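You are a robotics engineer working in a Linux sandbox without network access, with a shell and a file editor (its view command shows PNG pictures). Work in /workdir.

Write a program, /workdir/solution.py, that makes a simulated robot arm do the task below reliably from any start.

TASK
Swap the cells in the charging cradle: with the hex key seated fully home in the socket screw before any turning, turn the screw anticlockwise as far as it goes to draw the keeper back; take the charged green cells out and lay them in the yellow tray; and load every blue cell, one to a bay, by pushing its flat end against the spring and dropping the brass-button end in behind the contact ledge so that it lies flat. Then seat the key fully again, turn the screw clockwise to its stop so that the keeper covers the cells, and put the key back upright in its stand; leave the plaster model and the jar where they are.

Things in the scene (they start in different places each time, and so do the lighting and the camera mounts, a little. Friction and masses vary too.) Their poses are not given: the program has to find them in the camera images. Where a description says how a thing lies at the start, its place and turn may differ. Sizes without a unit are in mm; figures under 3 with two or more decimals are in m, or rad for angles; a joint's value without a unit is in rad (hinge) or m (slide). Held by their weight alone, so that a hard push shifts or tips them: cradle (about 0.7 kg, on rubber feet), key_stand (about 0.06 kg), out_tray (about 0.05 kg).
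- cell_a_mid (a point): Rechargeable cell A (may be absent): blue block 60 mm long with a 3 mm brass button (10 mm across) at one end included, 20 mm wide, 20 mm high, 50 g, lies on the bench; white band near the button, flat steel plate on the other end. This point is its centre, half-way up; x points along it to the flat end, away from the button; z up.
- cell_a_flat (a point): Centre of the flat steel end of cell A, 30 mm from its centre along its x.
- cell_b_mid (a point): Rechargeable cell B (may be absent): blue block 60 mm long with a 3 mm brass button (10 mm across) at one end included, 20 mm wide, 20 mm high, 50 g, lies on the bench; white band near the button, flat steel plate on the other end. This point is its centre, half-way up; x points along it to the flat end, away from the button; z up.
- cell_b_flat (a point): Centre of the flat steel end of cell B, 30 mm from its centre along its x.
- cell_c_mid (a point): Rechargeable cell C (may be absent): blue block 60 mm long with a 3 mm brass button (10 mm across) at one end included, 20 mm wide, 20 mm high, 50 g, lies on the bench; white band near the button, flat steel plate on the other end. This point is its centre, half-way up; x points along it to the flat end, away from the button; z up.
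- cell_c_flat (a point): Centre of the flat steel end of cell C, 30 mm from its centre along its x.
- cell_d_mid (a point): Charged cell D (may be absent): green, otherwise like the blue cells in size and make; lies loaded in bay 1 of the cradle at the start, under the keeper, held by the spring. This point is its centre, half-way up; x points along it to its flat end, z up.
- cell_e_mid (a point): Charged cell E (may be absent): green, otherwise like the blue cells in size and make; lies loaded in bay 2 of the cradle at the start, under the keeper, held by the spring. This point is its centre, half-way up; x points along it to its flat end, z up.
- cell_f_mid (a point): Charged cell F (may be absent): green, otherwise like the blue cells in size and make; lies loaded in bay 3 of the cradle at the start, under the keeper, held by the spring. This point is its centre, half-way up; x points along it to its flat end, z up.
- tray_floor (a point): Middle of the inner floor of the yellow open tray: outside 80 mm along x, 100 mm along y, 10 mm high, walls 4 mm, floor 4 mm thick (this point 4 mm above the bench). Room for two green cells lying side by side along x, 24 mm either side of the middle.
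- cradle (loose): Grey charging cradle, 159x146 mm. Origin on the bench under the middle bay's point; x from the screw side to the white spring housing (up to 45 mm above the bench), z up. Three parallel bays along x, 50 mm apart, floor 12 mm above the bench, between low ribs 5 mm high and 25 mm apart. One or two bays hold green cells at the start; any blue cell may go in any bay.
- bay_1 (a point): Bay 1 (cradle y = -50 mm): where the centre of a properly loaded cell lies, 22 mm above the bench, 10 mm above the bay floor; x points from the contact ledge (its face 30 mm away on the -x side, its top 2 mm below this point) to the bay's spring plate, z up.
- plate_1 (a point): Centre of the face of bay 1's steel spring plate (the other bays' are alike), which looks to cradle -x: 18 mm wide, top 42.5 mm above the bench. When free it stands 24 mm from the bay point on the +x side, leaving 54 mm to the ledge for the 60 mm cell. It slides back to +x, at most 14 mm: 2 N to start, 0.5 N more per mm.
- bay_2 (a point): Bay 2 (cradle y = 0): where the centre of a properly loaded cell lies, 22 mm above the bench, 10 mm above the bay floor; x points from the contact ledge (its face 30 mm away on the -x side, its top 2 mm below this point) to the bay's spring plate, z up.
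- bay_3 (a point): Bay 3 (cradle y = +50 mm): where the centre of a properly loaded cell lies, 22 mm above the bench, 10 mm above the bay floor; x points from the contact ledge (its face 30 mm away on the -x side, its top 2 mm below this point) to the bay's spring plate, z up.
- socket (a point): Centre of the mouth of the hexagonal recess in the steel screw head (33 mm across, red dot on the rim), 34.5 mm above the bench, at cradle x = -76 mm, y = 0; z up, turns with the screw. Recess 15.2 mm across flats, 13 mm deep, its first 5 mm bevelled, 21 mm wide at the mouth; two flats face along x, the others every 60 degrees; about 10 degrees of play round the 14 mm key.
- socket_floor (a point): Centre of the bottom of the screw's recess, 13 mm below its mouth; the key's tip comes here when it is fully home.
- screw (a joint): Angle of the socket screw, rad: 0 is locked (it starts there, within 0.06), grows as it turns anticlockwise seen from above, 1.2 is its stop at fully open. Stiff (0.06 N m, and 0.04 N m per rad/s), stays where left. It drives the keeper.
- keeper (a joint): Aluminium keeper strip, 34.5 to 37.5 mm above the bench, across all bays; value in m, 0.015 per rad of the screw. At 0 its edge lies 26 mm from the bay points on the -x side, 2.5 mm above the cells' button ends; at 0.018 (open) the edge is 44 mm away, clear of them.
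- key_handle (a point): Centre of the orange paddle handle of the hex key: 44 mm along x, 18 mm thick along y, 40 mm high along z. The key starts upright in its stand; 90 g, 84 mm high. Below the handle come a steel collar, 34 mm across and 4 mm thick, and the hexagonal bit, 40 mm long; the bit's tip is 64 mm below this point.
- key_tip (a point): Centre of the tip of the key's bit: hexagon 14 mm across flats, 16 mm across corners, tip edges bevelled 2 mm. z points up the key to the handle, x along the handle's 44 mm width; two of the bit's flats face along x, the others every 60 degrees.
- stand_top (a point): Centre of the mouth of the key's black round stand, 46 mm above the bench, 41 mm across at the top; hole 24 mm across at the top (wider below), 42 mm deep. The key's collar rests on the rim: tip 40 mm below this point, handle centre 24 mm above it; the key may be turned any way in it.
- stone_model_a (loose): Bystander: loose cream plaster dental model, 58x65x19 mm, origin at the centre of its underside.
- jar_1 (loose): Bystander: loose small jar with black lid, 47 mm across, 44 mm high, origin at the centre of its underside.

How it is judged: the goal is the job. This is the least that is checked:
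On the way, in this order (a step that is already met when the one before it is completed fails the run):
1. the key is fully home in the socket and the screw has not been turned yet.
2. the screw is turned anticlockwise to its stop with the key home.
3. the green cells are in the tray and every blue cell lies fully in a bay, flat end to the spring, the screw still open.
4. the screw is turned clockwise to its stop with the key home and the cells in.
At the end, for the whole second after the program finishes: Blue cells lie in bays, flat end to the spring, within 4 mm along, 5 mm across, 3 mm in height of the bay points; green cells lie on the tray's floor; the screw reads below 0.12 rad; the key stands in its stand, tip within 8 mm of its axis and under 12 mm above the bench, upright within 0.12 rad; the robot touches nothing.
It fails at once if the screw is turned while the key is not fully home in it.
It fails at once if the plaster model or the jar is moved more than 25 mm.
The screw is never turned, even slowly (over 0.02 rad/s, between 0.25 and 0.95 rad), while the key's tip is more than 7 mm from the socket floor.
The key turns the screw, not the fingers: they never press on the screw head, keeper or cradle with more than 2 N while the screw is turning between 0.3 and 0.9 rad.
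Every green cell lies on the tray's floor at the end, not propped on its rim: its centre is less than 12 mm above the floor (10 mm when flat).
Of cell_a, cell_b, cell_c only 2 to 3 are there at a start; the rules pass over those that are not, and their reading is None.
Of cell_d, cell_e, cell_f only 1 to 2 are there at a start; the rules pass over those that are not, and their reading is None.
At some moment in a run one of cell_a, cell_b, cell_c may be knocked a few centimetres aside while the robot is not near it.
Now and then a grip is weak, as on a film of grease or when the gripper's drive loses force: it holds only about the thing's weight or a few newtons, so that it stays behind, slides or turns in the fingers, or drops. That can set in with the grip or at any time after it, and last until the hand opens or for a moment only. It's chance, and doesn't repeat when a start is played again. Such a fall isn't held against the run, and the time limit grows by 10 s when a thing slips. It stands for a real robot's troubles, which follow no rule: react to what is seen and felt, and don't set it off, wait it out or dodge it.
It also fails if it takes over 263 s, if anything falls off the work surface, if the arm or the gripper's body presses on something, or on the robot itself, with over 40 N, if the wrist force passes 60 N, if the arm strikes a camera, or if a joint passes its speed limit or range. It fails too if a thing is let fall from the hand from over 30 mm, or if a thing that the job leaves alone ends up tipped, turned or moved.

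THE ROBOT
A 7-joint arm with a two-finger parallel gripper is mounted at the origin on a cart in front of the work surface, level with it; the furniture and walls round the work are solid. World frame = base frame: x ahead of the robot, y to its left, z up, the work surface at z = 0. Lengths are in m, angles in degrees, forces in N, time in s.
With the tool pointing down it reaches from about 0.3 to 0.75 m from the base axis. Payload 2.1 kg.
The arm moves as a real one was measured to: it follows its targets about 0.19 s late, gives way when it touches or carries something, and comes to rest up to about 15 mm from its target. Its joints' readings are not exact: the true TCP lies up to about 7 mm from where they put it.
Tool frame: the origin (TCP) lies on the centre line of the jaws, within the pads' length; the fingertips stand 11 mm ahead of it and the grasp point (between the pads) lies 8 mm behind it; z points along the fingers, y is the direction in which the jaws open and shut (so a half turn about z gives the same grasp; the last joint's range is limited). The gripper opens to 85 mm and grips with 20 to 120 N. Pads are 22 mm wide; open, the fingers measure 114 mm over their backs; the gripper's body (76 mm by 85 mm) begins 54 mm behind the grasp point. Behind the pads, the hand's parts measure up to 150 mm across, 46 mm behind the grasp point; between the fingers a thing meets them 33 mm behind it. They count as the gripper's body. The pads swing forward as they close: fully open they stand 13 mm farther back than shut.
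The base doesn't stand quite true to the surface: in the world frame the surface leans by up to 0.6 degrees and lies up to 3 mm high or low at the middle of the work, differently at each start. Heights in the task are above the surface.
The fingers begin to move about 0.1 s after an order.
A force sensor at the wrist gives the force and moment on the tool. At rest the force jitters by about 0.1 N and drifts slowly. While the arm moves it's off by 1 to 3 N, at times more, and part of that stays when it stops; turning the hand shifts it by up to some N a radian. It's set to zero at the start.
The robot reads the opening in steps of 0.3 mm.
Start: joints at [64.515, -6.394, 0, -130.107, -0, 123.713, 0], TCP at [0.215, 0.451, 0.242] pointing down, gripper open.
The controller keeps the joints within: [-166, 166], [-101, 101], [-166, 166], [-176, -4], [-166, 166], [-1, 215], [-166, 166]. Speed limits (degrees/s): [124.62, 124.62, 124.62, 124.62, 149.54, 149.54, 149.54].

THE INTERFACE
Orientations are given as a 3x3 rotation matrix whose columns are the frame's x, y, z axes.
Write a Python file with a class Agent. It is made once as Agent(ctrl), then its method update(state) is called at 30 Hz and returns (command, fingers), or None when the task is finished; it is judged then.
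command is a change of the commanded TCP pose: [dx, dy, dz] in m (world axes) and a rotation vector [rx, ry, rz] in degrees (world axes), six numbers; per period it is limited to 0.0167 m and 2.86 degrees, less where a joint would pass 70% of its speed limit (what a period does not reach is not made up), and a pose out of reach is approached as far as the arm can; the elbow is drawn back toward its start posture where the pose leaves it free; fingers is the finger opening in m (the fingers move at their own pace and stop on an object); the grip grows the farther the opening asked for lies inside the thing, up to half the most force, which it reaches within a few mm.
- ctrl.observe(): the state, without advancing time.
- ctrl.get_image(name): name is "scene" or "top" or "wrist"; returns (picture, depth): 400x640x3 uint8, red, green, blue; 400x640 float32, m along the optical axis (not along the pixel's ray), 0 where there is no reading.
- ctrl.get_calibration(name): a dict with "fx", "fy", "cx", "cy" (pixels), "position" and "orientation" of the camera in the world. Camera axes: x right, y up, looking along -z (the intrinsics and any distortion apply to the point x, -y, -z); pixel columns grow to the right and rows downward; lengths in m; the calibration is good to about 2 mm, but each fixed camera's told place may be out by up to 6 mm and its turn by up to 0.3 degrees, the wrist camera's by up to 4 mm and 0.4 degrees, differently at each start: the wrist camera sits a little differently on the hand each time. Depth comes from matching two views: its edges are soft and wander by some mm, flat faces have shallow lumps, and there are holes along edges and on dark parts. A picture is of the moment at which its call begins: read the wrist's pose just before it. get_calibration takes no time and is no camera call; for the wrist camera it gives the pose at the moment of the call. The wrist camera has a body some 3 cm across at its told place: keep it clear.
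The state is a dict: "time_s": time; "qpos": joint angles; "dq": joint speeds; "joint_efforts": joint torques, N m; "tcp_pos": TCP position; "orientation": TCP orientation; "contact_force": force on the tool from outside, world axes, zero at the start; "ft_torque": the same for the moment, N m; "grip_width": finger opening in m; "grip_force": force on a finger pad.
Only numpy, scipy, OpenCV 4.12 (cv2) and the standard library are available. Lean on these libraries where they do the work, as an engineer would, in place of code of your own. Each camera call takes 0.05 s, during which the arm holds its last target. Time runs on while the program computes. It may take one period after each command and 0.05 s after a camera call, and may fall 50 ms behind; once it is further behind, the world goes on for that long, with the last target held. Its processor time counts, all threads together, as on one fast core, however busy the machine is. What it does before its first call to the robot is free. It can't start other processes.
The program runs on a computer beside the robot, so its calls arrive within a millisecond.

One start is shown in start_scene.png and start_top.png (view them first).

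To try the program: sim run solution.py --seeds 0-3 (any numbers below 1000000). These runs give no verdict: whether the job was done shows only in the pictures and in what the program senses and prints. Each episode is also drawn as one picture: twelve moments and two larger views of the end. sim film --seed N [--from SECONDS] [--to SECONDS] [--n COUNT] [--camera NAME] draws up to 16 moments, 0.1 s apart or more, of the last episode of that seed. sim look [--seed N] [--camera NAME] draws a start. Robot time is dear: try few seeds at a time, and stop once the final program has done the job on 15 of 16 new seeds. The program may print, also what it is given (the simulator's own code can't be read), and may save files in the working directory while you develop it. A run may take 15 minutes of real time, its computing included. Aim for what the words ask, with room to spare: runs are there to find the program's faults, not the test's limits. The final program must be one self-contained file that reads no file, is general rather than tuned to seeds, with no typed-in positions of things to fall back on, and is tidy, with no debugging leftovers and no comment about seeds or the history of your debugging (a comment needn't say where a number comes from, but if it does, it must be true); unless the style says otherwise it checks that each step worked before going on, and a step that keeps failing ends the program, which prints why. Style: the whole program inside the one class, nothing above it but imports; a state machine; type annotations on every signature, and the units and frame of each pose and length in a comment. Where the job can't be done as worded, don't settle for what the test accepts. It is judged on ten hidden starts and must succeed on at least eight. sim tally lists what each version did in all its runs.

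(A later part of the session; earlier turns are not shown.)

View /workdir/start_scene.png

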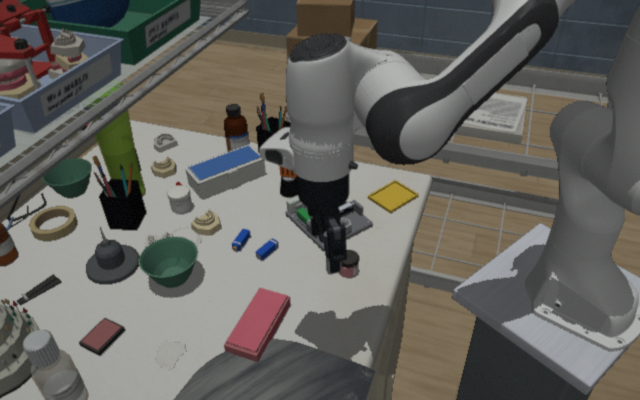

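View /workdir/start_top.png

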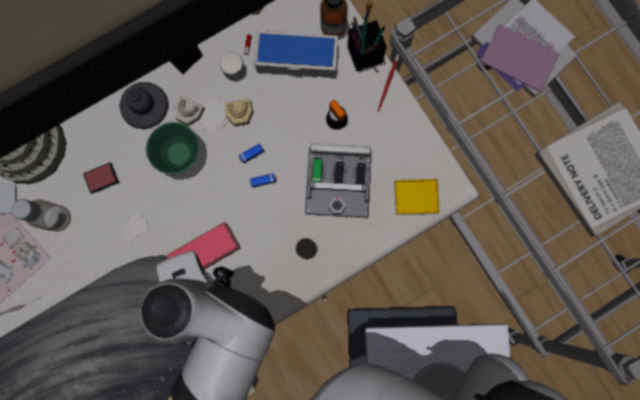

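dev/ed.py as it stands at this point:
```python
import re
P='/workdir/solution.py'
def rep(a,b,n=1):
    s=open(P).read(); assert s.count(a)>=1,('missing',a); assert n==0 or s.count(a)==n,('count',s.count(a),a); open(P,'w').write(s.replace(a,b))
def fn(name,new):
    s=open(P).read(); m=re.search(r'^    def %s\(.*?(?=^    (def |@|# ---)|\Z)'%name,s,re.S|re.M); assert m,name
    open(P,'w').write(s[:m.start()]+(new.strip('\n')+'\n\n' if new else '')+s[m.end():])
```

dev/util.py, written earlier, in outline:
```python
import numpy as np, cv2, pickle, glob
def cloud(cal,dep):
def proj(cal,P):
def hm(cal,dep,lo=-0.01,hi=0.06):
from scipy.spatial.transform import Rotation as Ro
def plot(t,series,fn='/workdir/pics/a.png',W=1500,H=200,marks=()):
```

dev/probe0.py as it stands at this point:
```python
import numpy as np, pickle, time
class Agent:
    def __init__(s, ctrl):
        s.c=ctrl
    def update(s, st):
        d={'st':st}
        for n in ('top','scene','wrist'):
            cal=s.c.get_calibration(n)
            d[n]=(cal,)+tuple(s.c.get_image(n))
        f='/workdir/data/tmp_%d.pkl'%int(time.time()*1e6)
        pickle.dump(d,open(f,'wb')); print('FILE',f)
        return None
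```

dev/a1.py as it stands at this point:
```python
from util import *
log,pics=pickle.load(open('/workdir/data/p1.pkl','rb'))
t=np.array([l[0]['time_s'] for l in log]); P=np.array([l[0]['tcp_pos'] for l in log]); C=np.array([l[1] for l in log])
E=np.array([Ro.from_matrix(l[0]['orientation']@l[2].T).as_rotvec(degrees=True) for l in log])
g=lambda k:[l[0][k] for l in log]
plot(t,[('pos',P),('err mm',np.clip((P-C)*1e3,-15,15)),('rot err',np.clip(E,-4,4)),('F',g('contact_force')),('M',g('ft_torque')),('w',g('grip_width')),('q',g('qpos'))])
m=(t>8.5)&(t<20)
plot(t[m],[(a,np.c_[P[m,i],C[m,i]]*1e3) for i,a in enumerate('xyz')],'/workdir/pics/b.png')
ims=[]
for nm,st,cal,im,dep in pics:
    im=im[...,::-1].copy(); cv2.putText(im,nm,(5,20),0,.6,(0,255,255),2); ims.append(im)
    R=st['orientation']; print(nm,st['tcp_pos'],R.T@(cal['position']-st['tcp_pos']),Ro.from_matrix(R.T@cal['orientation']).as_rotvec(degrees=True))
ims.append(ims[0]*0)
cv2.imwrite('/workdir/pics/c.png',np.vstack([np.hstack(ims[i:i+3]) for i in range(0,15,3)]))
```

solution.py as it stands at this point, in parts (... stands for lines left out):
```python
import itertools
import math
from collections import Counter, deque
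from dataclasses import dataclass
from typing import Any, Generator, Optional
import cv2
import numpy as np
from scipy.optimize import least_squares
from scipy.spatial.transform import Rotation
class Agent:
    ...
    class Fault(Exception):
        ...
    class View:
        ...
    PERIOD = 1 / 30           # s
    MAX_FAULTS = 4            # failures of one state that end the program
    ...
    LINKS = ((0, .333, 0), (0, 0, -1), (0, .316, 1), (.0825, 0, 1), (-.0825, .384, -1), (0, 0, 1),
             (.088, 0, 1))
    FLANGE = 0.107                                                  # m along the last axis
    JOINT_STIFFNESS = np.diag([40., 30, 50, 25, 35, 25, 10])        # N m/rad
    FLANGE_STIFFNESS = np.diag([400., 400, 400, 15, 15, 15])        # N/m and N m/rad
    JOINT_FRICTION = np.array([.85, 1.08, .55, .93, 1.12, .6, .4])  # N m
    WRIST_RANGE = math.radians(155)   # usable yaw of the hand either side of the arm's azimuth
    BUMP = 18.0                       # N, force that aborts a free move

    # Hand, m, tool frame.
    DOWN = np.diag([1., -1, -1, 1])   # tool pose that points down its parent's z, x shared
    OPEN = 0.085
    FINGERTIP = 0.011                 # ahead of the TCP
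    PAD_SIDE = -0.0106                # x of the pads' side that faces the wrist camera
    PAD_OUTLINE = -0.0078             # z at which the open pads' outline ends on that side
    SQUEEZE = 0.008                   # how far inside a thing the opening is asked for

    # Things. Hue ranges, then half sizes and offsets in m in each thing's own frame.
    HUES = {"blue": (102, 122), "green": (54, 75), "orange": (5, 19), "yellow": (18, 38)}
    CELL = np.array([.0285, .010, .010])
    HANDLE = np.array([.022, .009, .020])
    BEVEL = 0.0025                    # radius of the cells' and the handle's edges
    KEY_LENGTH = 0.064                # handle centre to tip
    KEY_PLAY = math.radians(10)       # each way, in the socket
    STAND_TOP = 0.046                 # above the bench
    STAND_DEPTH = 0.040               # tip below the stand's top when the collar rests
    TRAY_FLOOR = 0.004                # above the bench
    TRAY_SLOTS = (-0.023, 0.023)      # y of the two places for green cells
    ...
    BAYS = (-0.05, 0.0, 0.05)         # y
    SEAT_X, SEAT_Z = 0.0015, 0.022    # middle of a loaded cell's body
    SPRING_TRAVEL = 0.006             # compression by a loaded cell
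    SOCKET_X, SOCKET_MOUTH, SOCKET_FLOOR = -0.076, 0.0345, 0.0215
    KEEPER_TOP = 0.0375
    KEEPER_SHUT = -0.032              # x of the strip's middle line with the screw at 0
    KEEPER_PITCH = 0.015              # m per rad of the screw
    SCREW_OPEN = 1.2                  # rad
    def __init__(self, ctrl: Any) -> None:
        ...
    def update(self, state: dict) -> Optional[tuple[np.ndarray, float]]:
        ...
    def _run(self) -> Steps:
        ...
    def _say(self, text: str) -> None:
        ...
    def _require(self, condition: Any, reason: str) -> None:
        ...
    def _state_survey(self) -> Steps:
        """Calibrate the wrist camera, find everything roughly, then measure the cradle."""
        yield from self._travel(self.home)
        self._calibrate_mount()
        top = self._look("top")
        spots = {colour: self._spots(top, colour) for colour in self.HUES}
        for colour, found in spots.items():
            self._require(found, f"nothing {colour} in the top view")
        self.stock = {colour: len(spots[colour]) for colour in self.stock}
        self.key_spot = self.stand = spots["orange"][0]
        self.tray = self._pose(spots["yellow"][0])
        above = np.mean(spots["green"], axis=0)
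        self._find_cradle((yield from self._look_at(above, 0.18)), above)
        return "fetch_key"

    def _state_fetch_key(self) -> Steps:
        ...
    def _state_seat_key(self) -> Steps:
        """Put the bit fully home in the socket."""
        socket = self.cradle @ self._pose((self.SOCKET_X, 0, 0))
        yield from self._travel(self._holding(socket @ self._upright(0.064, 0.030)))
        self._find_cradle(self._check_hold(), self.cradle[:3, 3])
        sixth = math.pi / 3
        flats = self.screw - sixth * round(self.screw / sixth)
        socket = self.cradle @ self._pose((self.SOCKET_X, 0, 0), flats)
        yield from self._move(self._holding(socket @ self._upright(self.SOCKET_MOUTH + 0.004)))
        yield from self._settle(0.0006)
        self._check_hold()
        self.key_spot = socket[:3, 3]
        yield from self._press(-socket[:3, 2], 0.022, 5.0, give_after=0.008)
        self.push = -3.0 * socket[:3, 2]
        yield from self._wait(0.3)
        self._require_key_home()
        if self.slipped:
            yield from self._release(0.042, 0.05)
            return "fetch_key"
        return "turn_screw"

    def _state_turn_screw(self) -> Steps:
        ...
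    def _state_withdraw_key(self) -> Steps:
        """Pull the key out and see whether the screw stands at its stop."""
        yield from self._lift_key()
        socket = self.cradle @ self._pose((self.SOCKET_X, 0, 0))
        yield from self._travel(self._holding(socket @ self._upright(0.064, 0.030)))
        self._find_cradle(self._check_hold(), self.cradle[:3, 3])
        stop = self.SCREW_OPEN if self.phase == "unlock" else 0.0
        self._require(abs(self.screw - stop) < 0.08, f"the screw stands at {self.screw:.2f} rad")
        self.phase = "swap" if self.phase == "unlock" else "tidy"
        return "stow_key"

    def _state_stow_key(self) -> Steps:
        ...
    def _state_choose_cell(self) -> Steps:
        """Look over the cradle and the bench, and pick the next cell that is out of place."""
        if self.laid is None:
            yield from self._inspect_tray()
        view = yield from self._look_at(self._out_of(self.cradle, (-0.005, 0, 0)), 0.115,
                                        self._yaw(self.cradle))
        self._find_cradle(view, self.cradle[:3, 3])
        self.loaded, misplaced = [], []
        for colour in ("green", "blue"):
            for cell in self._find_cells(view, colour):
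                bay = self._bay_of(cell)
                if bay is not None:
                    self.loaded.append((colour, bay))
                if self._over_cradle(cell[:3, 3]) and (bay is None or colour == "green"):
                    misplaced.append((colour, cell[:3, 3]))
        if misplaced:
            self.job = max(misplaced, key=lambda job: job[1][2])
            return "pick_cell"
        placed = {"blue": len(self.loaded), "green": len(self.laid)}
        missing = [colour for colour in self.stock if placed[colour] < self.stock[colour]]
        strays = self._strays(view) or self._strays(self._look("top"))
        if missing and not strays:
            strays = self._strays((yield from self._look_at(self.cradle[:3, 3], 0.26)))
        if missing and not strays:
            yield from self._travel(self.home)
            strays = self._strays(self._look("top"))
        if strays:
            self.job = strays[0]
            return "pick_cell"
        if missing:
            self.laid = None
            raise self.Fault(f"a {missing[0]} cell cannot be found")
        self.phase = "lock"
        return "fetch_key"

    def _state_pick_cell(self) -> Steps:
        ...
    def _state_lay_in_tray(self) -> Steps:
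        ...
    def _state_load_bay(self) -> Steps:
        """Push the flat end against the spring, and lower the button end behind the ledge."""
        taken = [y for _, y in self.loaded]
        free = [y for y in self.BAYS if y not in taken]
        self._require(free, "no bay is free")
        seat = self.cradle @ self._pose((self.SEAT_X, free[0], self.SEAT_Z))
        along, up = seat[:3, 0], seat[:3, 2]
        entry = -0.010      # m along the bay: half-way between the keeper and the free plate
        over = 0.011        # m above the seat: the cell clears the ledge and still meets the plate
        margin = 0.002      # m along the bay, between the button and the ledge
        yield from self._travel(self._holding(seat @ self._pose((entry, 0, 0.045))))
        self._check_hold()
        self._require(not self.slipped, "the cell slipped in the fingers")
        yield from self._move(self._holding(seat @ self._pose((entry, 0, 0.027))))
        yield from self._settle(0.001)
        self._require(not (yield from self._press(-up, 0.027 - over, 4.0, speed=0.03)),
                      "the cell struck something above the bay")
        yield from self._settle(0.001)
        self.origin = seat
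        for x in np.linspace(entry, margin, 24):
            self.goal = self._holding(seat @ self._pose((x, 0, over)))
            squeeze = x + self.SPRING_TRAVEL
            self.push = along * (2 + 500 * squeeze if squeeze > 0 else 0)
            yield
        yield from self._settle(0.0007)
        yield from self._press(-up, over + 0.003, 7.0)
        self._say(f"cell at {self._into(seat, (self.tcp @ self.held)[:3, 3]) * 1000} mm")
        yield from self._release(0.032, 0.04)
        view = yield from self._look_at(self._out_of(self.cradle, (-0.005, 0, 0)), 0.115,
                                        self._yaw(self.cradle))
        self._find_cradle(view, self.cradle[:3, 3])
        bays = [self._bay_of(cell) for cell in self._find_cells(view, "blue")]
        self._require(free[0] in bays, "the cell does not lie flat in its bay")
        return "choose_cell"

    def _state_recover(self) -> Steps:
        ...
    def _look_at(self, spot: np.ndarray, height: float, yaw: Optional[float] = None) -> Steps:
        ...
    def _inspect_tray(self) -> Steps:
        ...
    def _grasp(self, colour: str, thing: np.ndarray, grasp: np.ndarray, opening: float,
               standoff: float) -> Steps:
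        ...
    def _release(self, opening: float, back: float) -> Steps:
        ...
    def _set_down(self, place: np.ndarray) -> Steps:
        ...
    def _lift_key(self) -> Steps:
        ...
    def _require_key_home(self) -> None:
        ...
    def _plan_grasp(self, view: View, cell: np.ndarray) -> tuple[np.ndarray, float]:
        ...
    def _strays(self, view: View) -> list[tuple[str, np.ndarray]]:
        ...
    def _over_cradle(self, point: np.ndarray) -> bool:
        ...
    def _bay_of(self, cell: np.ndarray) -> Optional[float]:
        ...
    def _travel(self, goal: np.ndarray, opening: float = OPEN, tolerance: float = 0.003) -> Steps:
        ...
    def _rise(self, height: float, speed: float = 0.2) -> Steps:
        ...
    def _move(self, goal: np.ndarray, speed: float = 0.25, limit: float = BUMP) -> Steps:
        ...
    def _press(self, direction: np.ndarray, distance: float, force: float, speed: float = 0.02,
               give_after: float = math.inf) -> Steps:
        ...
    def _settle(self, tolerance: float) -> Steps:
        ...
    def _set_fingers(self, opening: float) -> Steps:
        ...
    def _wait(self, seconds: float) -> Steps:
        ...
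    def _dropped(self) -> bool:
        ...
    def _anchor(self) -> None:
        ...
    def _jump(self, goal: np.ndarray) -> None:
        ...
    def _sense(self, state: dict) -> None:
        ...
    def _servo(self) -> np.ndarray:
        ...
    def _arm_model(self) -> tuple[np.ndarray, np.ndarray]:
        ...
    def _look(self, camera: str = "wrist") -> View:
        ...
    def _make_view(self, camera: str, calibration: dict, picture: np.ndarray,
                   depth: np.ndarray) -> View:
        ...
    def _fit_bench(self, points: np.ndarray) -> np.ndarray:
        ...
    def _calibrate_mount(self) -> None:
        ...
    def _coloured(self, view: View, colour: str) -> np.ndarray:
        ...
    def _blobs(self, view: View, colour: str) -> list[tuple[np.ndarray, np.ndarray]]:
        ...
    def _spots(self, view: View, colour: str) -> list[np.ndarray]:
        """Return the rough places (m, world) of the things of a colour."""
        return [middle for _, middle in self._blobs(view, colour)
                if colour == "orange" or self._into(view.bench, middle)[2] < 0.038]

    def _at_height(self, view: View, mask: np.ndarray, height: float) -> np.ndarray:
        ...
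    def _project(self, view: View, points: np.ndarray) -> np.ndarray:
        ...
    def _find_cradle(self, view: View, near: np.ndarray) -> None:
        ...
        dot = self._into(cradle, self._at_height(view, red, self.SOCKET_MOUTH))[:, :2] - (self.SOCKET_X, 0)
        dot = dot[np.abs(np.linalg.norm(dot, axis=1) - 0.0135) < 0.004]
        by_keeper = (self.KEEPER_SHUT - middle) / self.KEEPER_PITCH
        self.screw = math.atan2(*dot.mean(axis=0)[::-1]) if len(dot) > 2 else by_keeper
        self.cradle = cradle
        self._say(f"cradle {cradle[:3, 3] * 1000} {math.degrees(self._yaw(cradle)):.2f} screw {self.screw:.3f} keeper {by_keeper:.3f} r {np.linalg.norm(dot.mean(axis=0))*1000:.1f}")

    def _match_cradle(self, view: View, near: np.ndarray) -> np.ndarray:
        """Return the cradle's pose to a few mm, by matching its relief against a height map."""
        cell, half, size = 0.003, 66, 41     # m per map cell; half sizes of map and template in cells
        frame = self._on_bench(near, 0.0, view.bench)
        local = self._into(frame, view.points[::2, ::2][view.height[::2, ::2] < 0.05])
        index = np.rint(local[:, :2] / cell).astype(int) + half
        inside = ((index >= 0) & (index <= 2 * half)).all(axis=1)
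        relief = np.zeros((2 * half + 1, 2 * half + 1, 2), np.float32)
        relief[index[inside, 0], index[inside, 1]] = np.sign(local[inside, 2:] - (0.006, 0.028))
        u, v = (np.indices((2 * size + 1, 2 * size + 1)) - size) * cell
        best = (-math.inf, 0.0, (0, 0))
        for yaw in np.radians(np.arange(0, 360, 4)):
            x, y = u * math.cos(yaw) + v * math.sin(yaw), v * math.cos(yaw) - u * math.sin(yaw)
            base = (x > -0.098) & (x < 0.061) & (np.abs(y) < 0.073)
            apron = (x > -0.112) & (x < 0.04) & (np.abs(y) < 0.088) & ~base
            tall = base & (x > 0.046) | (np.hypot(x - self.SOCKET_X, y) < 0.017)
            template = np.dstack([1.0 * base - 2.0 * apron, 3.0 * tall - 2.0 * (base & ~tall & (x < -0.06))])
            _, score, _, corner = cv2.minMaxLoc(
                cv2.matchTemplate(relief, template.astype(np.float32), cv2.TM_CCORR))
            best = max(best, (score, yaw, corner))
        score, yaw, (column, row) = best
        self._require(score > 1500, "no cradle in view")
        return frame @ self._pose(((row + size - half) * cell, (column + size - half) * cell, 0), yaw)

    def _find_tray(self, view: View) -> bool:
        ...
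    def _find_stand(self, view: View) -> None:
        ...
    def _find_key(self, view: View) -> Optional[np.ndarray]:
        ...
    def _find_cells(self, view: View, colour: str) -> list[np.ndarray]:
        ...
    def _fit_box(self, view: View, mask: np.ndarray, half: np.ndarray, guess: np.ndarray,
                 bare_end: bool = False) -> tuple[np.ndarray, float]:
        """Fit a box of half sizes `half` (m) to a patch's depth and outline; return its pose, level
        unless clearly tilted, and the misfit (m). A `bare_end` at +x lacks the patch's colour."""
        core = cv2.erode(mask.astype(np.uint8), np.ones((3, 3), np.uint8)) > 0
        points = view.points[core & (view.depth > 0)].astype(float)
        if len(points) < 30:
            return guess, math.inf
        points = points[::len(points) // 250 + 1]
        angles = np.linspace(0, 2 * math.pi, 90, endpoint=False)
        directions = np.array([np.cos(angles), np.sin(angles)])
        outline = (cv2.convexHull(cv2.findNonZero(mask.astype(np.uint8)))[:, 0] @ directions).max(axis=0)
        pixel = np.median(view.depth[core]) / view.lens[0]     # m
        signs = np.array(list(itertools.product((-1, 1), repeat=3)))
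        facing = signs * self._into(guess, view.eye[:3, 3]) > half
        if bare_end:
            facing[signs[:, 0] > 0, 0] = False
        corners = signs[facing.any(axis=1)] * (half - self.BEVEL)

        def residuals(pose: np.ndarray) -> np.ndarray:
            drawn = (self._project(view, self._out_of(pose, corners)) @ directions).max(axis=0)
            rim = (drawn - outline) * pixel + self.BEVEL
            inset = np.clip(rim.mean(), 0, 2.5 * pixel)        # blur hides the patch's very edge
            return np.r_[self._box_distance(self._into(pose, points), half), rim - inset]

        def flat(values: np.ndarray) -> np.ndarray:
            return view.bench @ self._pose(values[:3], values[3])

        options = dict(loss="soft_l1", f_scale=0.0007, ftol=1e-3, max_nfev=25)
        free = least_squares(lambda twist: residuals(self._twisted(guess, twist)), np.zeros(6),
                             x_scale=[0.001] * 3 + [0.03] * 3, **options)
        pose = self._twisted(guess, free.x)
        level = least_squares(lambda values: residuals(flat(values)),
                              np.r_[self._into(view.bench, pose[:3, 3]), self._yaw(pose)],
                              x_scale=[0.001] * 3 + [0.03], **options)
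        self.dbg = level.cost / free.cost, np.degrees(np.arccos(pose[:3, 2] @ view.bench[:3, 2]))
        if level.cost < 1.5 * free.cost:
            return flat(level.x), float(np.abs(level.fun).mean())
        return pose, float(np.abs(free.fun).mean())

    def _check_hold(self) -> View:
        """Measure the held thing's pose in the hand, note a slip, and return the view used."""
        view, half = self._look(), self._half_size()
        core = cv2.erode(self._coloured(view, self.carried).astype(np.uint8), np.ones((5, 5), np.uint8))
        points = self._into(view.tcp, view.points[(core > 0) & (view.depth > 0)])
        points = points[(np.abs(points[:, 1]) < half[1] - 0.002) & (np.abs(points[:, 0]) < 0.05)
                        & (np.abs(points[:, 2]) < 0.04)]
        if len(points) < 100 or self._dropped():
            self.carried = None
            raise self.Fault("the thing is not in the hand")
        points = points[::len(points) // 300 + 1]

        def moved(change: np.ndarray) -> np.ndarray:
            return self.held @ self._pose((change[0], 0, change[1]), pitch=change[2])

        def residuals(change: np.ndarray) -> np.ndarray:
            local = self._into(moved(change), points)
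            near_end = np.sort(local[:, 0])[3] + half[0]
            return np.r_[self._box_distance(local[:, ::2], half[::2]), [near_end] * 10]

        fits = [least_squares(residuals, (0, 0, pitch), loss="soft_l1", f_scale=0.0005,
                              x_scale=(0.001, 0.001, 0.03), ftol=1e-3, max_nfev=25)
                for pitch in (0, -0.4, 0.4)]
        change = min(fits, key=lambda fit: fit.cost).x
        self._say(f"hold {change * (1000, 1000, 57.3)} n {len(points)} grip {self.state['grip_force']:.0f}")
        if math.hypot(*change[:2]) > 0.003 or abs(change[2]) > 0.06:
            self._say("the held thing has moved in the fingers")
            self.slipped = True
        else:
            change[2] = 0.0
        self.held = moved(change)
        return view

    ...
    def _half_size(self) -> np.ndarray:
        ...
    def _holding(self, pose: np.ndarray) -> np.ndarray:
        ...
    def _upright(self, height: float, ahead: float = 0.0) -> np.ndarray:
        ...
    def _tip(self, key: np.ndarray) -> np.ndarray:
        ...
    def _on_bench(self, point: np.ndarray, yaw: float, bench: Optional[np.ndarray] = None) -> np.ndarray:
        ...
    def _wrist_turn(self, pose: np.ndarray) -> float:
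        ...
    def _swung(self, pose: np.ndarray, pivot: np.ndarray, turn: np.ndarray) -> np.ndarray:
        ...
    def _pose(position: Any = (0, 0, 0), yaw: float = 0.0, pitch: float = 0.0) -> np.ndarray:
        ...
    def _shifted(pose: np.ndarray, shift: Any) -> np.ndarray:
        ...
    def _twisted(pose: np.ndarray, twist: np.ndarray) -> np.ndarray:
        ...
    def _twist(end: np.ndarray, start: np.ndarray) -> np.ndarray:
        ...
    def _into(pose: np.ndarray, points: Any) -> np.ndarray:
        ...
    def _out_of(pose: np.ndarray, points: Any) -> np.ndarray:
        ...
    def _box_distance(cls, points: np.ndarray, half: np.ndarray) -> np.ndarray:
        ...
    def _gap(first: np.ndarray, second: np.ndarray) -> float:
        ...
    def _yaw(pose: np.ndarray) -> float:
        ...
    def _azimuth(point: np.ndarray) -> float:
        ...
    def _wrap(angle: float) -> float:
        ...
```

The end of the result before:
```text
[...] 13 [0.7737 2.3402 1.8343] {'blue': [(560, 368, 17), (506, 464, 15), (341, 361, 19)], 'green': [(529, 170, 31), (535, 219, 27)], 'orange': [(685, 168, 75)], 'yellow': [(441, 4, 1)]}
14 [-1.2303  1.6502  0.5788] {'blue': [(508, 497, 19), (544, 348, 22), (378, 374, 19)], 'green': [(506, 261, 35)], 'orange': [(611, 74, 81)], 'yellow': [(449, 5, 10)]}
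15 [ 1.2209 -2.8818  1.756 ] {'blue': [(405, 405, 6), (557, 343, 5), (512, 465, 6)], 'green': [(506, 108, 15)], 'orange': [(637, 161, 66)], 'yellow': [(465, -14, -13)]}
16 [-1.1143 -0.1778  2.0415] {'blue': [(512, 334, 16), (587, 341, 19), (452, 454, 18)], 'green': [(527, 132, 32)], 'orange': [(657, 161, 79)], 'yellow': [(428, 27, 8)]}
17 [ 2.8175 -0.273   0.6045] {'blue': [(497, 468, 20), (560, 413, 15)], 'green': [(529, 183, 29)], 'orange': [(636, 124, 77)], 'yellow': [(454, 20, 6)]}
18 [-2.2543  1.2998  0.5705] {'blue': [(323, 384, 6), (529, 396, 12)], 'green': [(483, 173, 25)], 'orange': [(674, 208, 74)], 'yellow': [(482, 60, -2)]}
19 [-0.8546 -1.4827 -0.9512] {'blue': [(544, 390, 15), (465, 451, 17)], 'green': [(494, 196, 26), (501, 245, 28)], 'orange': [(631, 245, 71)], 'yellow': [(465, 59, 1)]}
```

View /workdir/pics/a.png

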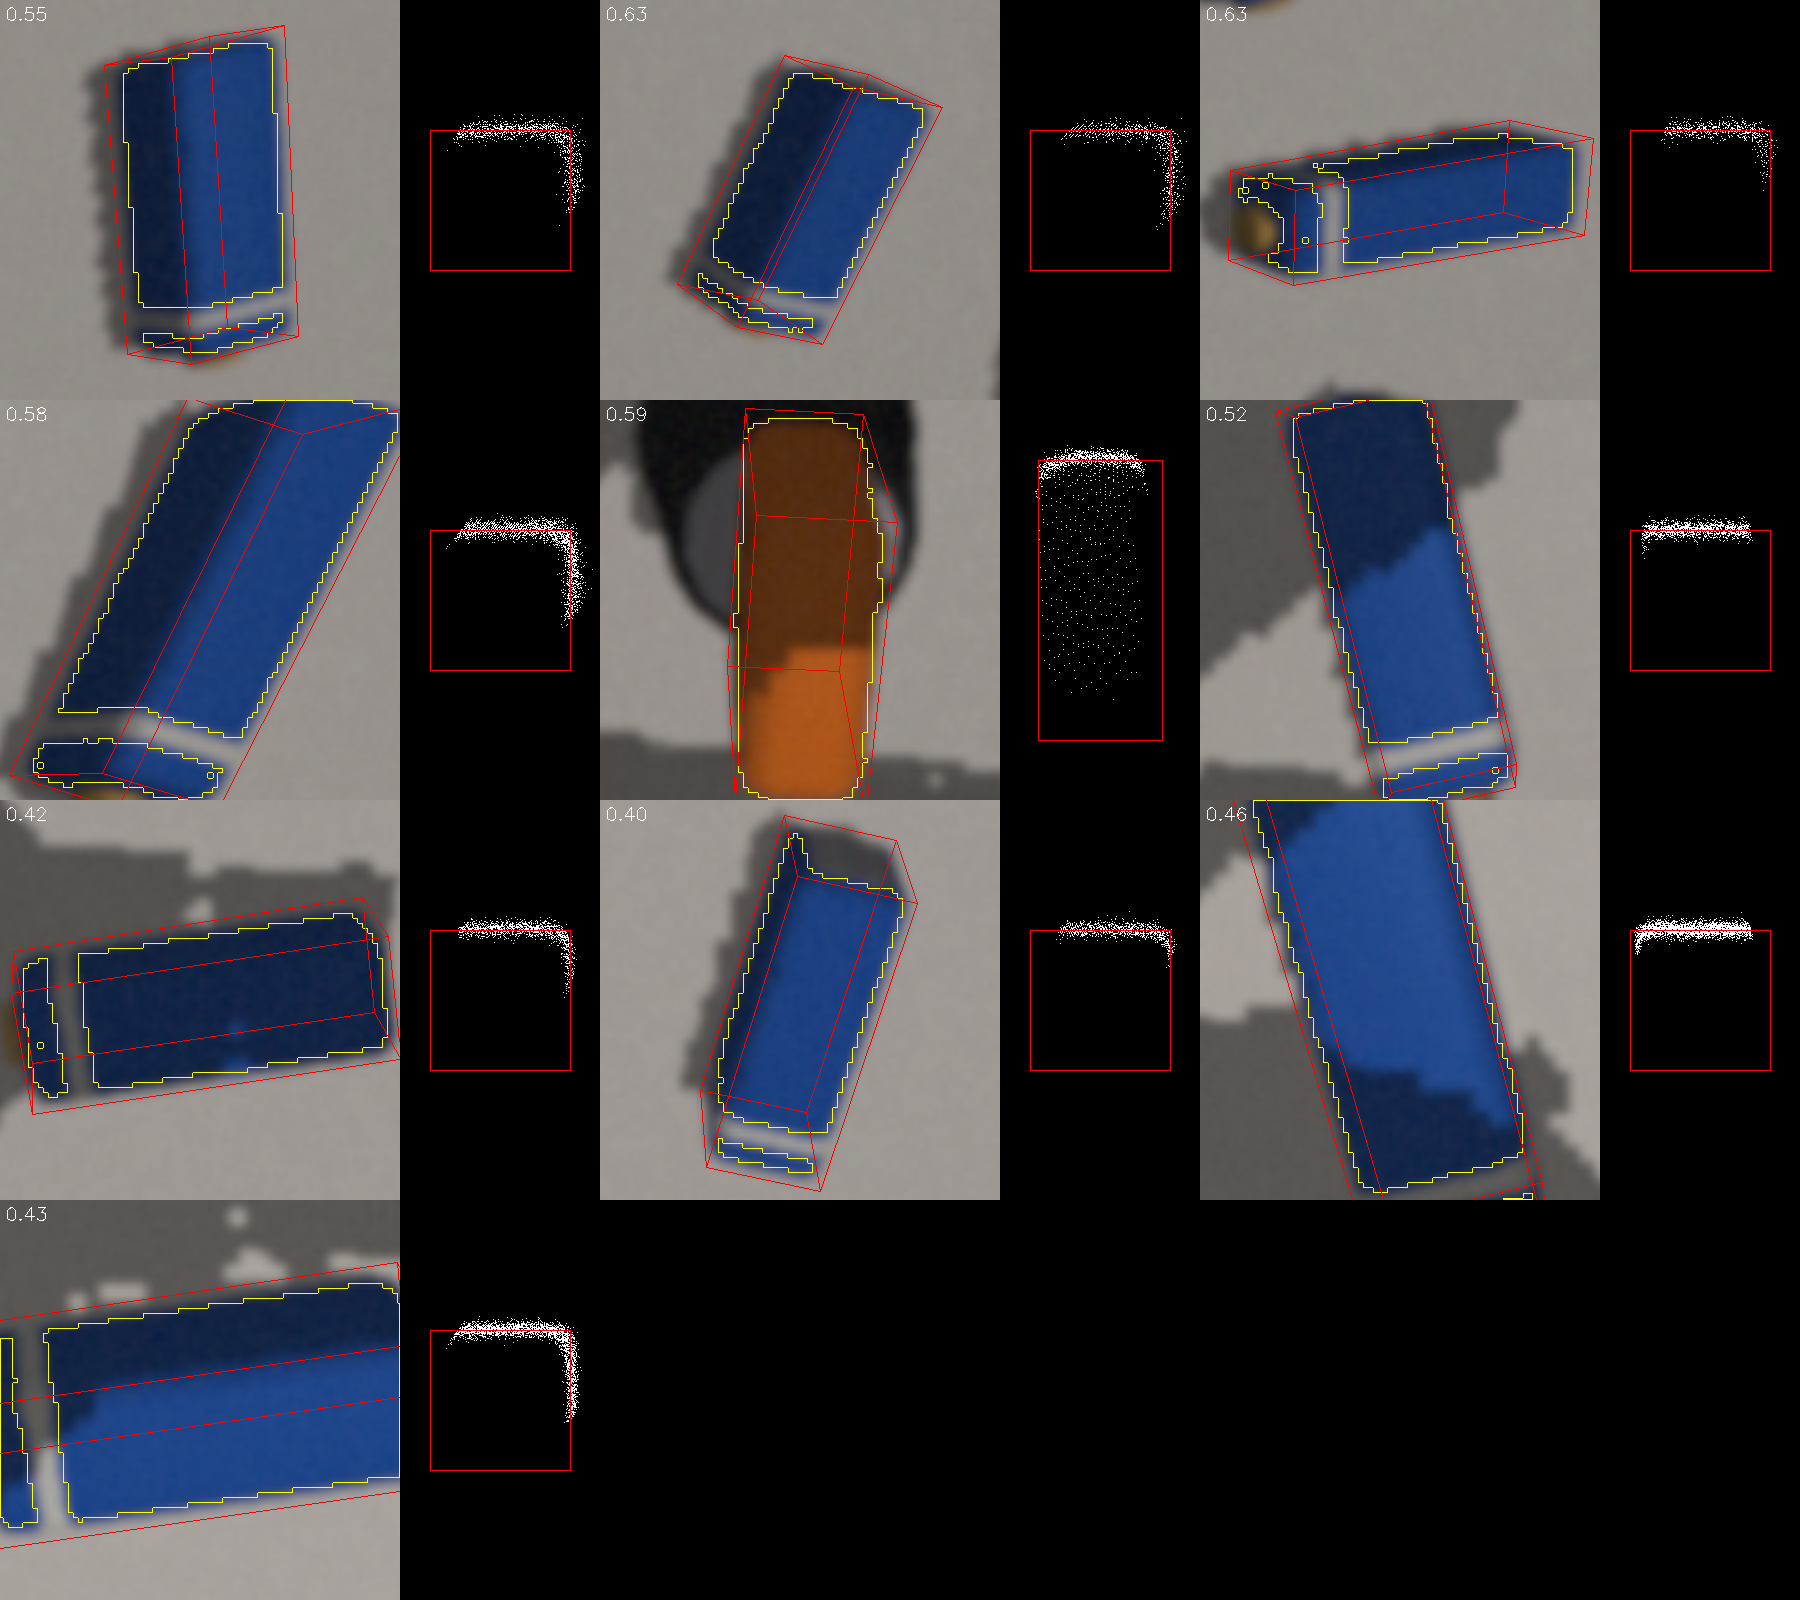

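```bash
cd /workdir/dev; cat > e2.py <<'E'
from ed import *
rep('''        self.dbg = level.cost / free.cost, np.degrees(np.arccos(pose[:3, 2] @ view.bench[:3, 2]))
''','')
rep('if level.cost < 1.5 * free.cost','if level.cost < 1.3 * free.cost')
rep('''        yield from self._travel(self.home)
        self._calibrate_mount()
        top''','''        yield from self._travel(self.home)
        top''')
rep('''        self._find_cradle((yield from self._look_at(above, 0.18)), above)
''','''        yield from self._look_at(above, 0.15)
        self._calibrate_mount()
        self._find_cradle(self._look(), above)
''')
rep('PAD_OUTLINE = -0.0078 ','PAD_OUTLINE = -0.0064 ')
rep('self._find_cradle(self._check_hold(), self.cradle[:3, 3])','self._find_cradle(self._check_hold())',0)
rep('self._find_cradle(view, self.cradle[:3, 3])','self._find_cradle(view)',0)
fn('_find_cradle','''
    def _find_cradle(self, view: View, near: Optional[np.ndarray] = None) -> None:
        """Measure the cradle's pose and the screw's angle. The cradle lies turned any way about
        `near` (m, world), or else about where it was last seen."""
        if near is None:
            cradle = self._match_cradle(view, self.cradle[:3, 3],
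                                        self._yaw(self.cradle) + np.linspace(-0.28, 0.28, 9))
        else:
            cradle = self._match_cradle(view, near, np.arange(0, 2 * math.pi, 0.07))
        keeper = self._at_height(view, np.abs(view.height - self.KEEPER_TOP) < 0.0018, self.KEEPER_TOP)
        line = (0.0, -0.041)        # the keeper's middle line: x (m) as a polynomial in y, cradle frame
        for band in (0.019, 0.011, 0.009):
            x, y, _ = self._into(cradle, keeper).T
            strip = (np.abs(x - np.polyval(line, y)) < band) & (np.abs(y) > 0.015) & (np.abs(y) < 0.056)
            self._require(min((y[strip] > 0).sum(), (y[strip] < 0).sum()) > 60, "no keeper in view")
            line = np.polyfit(y[strip], x[strip], 1)
        middle = self._out_of(cradle, (line[1], 0, 0))
        pivot = self._pose((self.SOCKET_X, 0, 0))
        self.cradle = self._on_socket(view, cradle @ pivot @ self._pose(yaw=-line[0]) @ np.linalg.inv(pivot))
        hue, saturation, value = cv2.split(view.hsv)
        red = ((hue < 7) | (hue > 172)) & (saturation > 110) & (value > 35)
        dot = self._into(self.cradle @ pivot, self._at_height(view, red, self.SOCKET_MOUTH))[:, :2]
        dot = dot[np.abs(np.linalg.norm(dot, axis=1) - 0.0145) < 0.004]
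        angles = [(self.KEEPER_SHUT - self._into(self.cradle, middle)[0]) / self.KEEPER_PITCH]
        if len(dot) > 2:
            angles.append(self._azimuth(dot.mean(axis=0)))
        self.screw = float(np.mean(angles))
        self._say(f"cradle {self.cradle[:3, 3] * 1000} {math.degrees(self._yaw(self.cradle)):.2f} screw {np.array(angles)}")

    def _on_socket(self, view: View, cradle: np.ndarray) -> np.ndarray:
        """Return the cradle's pose shifted so that its socket lies where the view shows it."""
        recess = self._at_height(view, (view.height > 0.018) & (view.height < 0.030), 0.030)
        for reach in (0.014, 0.012, 0.012):
            local = self._into(cradle, recess)[:, :2] - (self.SOCKET_X, 0)
            inside = np.linalg.norm(local, axis=1) < reach
            self._require(inside.sum() > 40, "no socket in view")
            cradle = cradle @ self._pose((*local[inside].mean(axis=0), 0))
        return self._shifted(cradle, (0, 0, -self._into(view.bench, cradle[:3, 3])[2]))
''')
rep('def _match_cradle(self, view: View, near: np.ndarray)','def _match_cradle(self, view: View, near: np.ndarray, yaws: np.ndarray)')
rep('''"""Return the cradle's pose to a few mm, by matching its relief against a height map."""''','''"""Return the cradle's pose to a few mm, by matching its relief against a height map
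        round `near` (m, world) at each of the `yaws` (rad)."""''')
rep('for yaw in np.radians(np.arange(0, 360, 4)):','for yaw in yaws:')
rep('''        seat = self.cradle @ self._pose((self.SEAT_X, free[0], self.SEAT_Z))
        along, up''','''        bay = self._pose((self.SEAT_X, free[0], self.SEAT_Z))
        seat = self.cradle @ bay
        along, up''')
rep('''        yield from self._travel(self._holding(seat @ self._pose((entry, 0, 0.045))))
        self._check_hold()
''','''        yield from self._travel(self._holding(seat @ self._pose((entry, 0, 0.036))))
        seat = self._on_socket(self._check_hold(), self.cradle) @ bay
        self._say(f"seat moved {self._into(self.cradle @ bay, seat[:3, 3]) * 1000}")
''')
rep('[2] < 0.038]','[2] < 0.042]')
rep('''        if math.hypot(*change[:2]) > 0.003 or''','''        if math.hypot(*change[:2]) > 0.004 or''')
E
python3 e2.py
cat > wrap.py <<'E'

import pickle as _pk, time as _tm
np.set_printoptions(precision=2,suppress=True)
_Base=Agent
class Agent(_Base):
    def __init__(s,ctrl):
        s._fn='/workdir/data/tmp_%d.pkl'%int(_tm.time()*1e6); s._f=open(s._fn,'wb'); print('FILE',s._fn); super().__init__(ctrl)
    def _make_view(s,camera,cal,im,dep):
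        _pk.dump(('pic',camera,s.state,cal,im,dep,dict(mount_error=s.mount_error,cradle=s.cradle,held=s.held,carried=s.carried,bench=s.bench,stand=s.stand,tray=s.tray)),s._f)
        return super()._make_view(camera,cal,im,dep)
    def update(s,st):
        r=super().update(st); _pk.dump(('st',st,s.goal,s.sent,s.fingers,s.soft.copy()),s._f); s._f.flush(); return r
E
cat > go.sh <<'E'
cd /workdir; cat solution.py dev/wrap.py $2 > dev/run.py; sim run dev/run.py --seeds $1 > out.txt 2>&1
awk '/^seed [0-9]+:/{s=$2; sub(":","",s)} /FILE/{print "mv",$2,"data/r_" s ".pkl"}' out.txt | sh
E
cat >> util.py <<'E'
def load(seed):
    f=open(f'/workdir/data/r_{seed}.pkl','rb'); S=[];P=[]
    try:
        while 1:
            x=pickle.load(f); (S if x[0]=='st' else P).append(x[1:])
    except Exception: pass
    return S,P
E
cat > pl.py <<'E'
from util import *
import sys
S,P=load(sys.argv[1]); a,b=float(sys.argv[2]),float(sys.argv[3]); S=[s for s in S if a<=s[0]['time_s']<=b]
g=lambda k:np.array([s[0][k] for s in S]); t=g('time_s'); p=g('tcp_pos'); G=np.array([s[1][:3,3] for s in S]); C=np.array([s[2][:3,3] for s in S])
E=np.array([Ro.from_matrix(s[0]['orientation']@s[1][:3,:3].T).as_rotvec(degrees=True) for s in S])
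plot(t,[('pos-end mm',np.clip((p-p[len(p)//2])*1e3,-40,40)),('pos-goal',np.clip((p-G)*1e3,-5,5)),('rot err',np.clip(E,-2,2)),('cmd-goal',(C-G)*1e3),('F',g('contact_force')),('M',g('ft_torque')),('w, gf',np.c_[g('grip_width')*1e3,g('grip_force')])],H=180)
E
cat > pv.py <<'E'
from util import *
import sys
S,P=load(sys.argv[1]); a,b=float(sys.argv[2]),float(sys.argv[3]); P=[p for p in P if a<=p[1]['time_s']<=b][:12]
T=[]
for p in P:
    im=p[3][...,::-1].copy(); cv2.putText(im,'%.1f'%p[1]['time_s'],(5,20),0,.6,(0,255,255),2); T.append(im)
    if len(sys.argv)>4: T.append(hm(p[2],p[4],0,.1))
while len(T)%3: T.append(T[0]*0)
cv2.imwrite('/workdir/pics/b.png',np.vstack([np.hstack(T[i:i+3]) for i in range(0,len(T),3)]))
E
time sh go.sh 0; cat ../out.txt
```

```text
seed 0: stopped at 105.73 s: the program stopped with an error, or used up its computing time (105.73 s, 0.07 s of it while the program computed)
  peaks (forces smoothed over 0.04 s; joint_speed as a share of its limit): {'wrist_N': 11.02, 'joint_speed': 0.54}
  printed:
    Traceback (most recent call last):
      File "/workdir/dev/run.py", line 1087, in update
        r=super().update(st); _pk.dump(('st',st,s.goal,s.sent,s.fingers,s.soft.copy()),s._f); s._f.flush(); return r
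      File "/workdir/dev/run.py", line 125, in update
        next(self.machine)
        ~~~~^^^^^^^^^^^^^^
      File "/workdir/dev/run.py", line 137, in _run
        state = yield from getattr(self, "_state_" + state)()
                ^^^^^^^^^^^^^^^^^^^^^^^^^^^^^^^^^^^^^^^^^^^^^
      File "/workdir/dev/run.py", line 363, in _state_load_bay
        seat = self._on_socket(self._check_hold(), self.cradle) @ bay
                               ~~~~~~~~~~~~~~~~^^
      File "/workdir/dev/run.py", line 952, in _check_hold
        view, half = self._look(), self._half_size()
                     ~~~~~~~~~~^^
      File "/workdir/dev/run.py", line 684, in _look
        return self._make_view(camera, calibration, picture, depth)
               ~~~~~~~~~~~~~~~^^^^^^^^^^^^^^^^^^^^^^^^^^^^^^^^^^^^^
      File "/workdir/dev/run.py", line 1084, in _make_view
        _pk.dump(('pic',camera,s.state,cal,im,dep,dict(mount_error=s.mount_error,cradle=s.cradle,held=s.held,carried=s.carried,bench=s.bench,stand=s.stand,tray=s.tray)),s._f)
        ~~~~~~~~^^^^^^^^^^^^^^^^^^^^^^^^^^^^^^^^^^^^^^^^^^^^^^^^^^^^^^^^^^^^^^^^^^^^^^^^^^^^^^^^^^^^^^^^^^^^^^^^^^^^^^^^^^^^^^^^^^^^^^^^^^^^^^^^^^^^^^^^^^^^^^^^^^^^^^^^^^^^^^
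    OSError: [Errno 27] File too large
    FILE /workdir/data/tmp_1799223867275008.pkl
       0.0 s  survey
       4.3 s  cradle [501.85 190.87   4.12] -11.82 screw [0.04 0.06]
       4.3 s  fetch_key
      10.6 s  hold [-1.4  -2.75 -0.47] n 282 grip 61
      10.6 s  seat_key
      13.5 s  hold [-0.04 -0.02  0.06] n 281 grip 62
      13.5 s  cradle [500.35 191.63   4.72] -11.45 screw [0.04 0.03]
      15.8 s  hold [ 0.07 -0.01 -0.31] n 284 grip 62
      17.3 s  hold [-0.15  0.09  0.37] n 283 grip 63
      17.3 s  tip [0.53 0.94 0.35] mm
      17.3 s  turn_screw
      25.1 s  turned 87.8 of 76.8 degrees, ending at 0.11 N m
      25.7 s  withdraw_key
      26.8 s  hold [ 0.21 -0.06 -0.14] n 282 grip 62
      28.7 s  hold [-0.12  0.05 -0.2 ] n 282 grip 62
      28.7 s  cradle [500.55 191.44   4.72] -11.65 screw [1.24 1.17]
      28.7 s  stow_key
      32.2 s  hold [-0.03 -0.14 -0.1 ] n 281 grip 62
      32.2 s  stand moved [252.19  46.12] area 1183
      38.9 s  choose_cell
      43.3 s  cradle [500.07 191.9    4.1 ] -11.69 screw [1.18 1.14]
      43.3 s  pick_cell
      48.6 s  hold [-1.19 -0.08 -0.14] n 282 grip 59
      48.6 s  lay_in_tray
      50.9 s  hold [ 0.1   0.03 -0.24] n 278 grip 59
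      54.6 s  choose_cell
      56.1 s  cradle [494.53 193.22   4.  ] -11.38 screw [1.21 1.18]
      56.2 s  pick_cell
      66.5 s  hold [ 2.48  0.36 -0.31] n 275 grip 61
      66.5 s  load_bay
      72.5 s  hold [ 0.06 -0.02 -0.5 ] n 280 grip 61
      72.5 s  seat moved [-0.46 -0.16 -0.21]
      78.9 s  cell at [ 2.73 -1.09  8.09] mm
      81.5 s  cradle [500.87 191.79   4.25] -9.58 screw [1.19 1.17]
      81.5 s  load_bay failed: the cell does not lie flat in its bay
      81.5 s  recover
      82.7 s  choose_cell
      83.6 s  cradle [501.06 192.31   4.14] -9.48 screw [1.19 1.16]
      83.6 s  pick_cell
      88.9 s  hold [-0.39 -0.53  0.17] n 286 grip 59
      88.9 s  load_bay
      89.8 s  hold [0.04 0.06 0.31] n 283 grip 59
      89.8 s  seat moved [-0.11 -0.16 -0.5 ]
      95.1 s  cell at [ 2.53 -0.31  7.87] mm
      97.3 s  cradle [507.82 190.76   4.28] -7.91 screw [1.18 1.16]
      97.3 s  load_bay failed: the cell does not lie flat in its bay
      97.3 s  recover
      98.5 s  choose_cell
      99.5 s  cradle [508.15 191.08   4.14] -7.78 screw [1.21 1.17]
      99.5 s  pick_cell
     104.8 s  hold [-0.76 -0.47 -0.35] n 287 grip 59
     104.8 s  load_bay
seed 0 drawn, picture: /workdir/pics/film_24_0.png
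1 run

real	4m18.232s
user	0m0.044s
sys	0m0.029s
```

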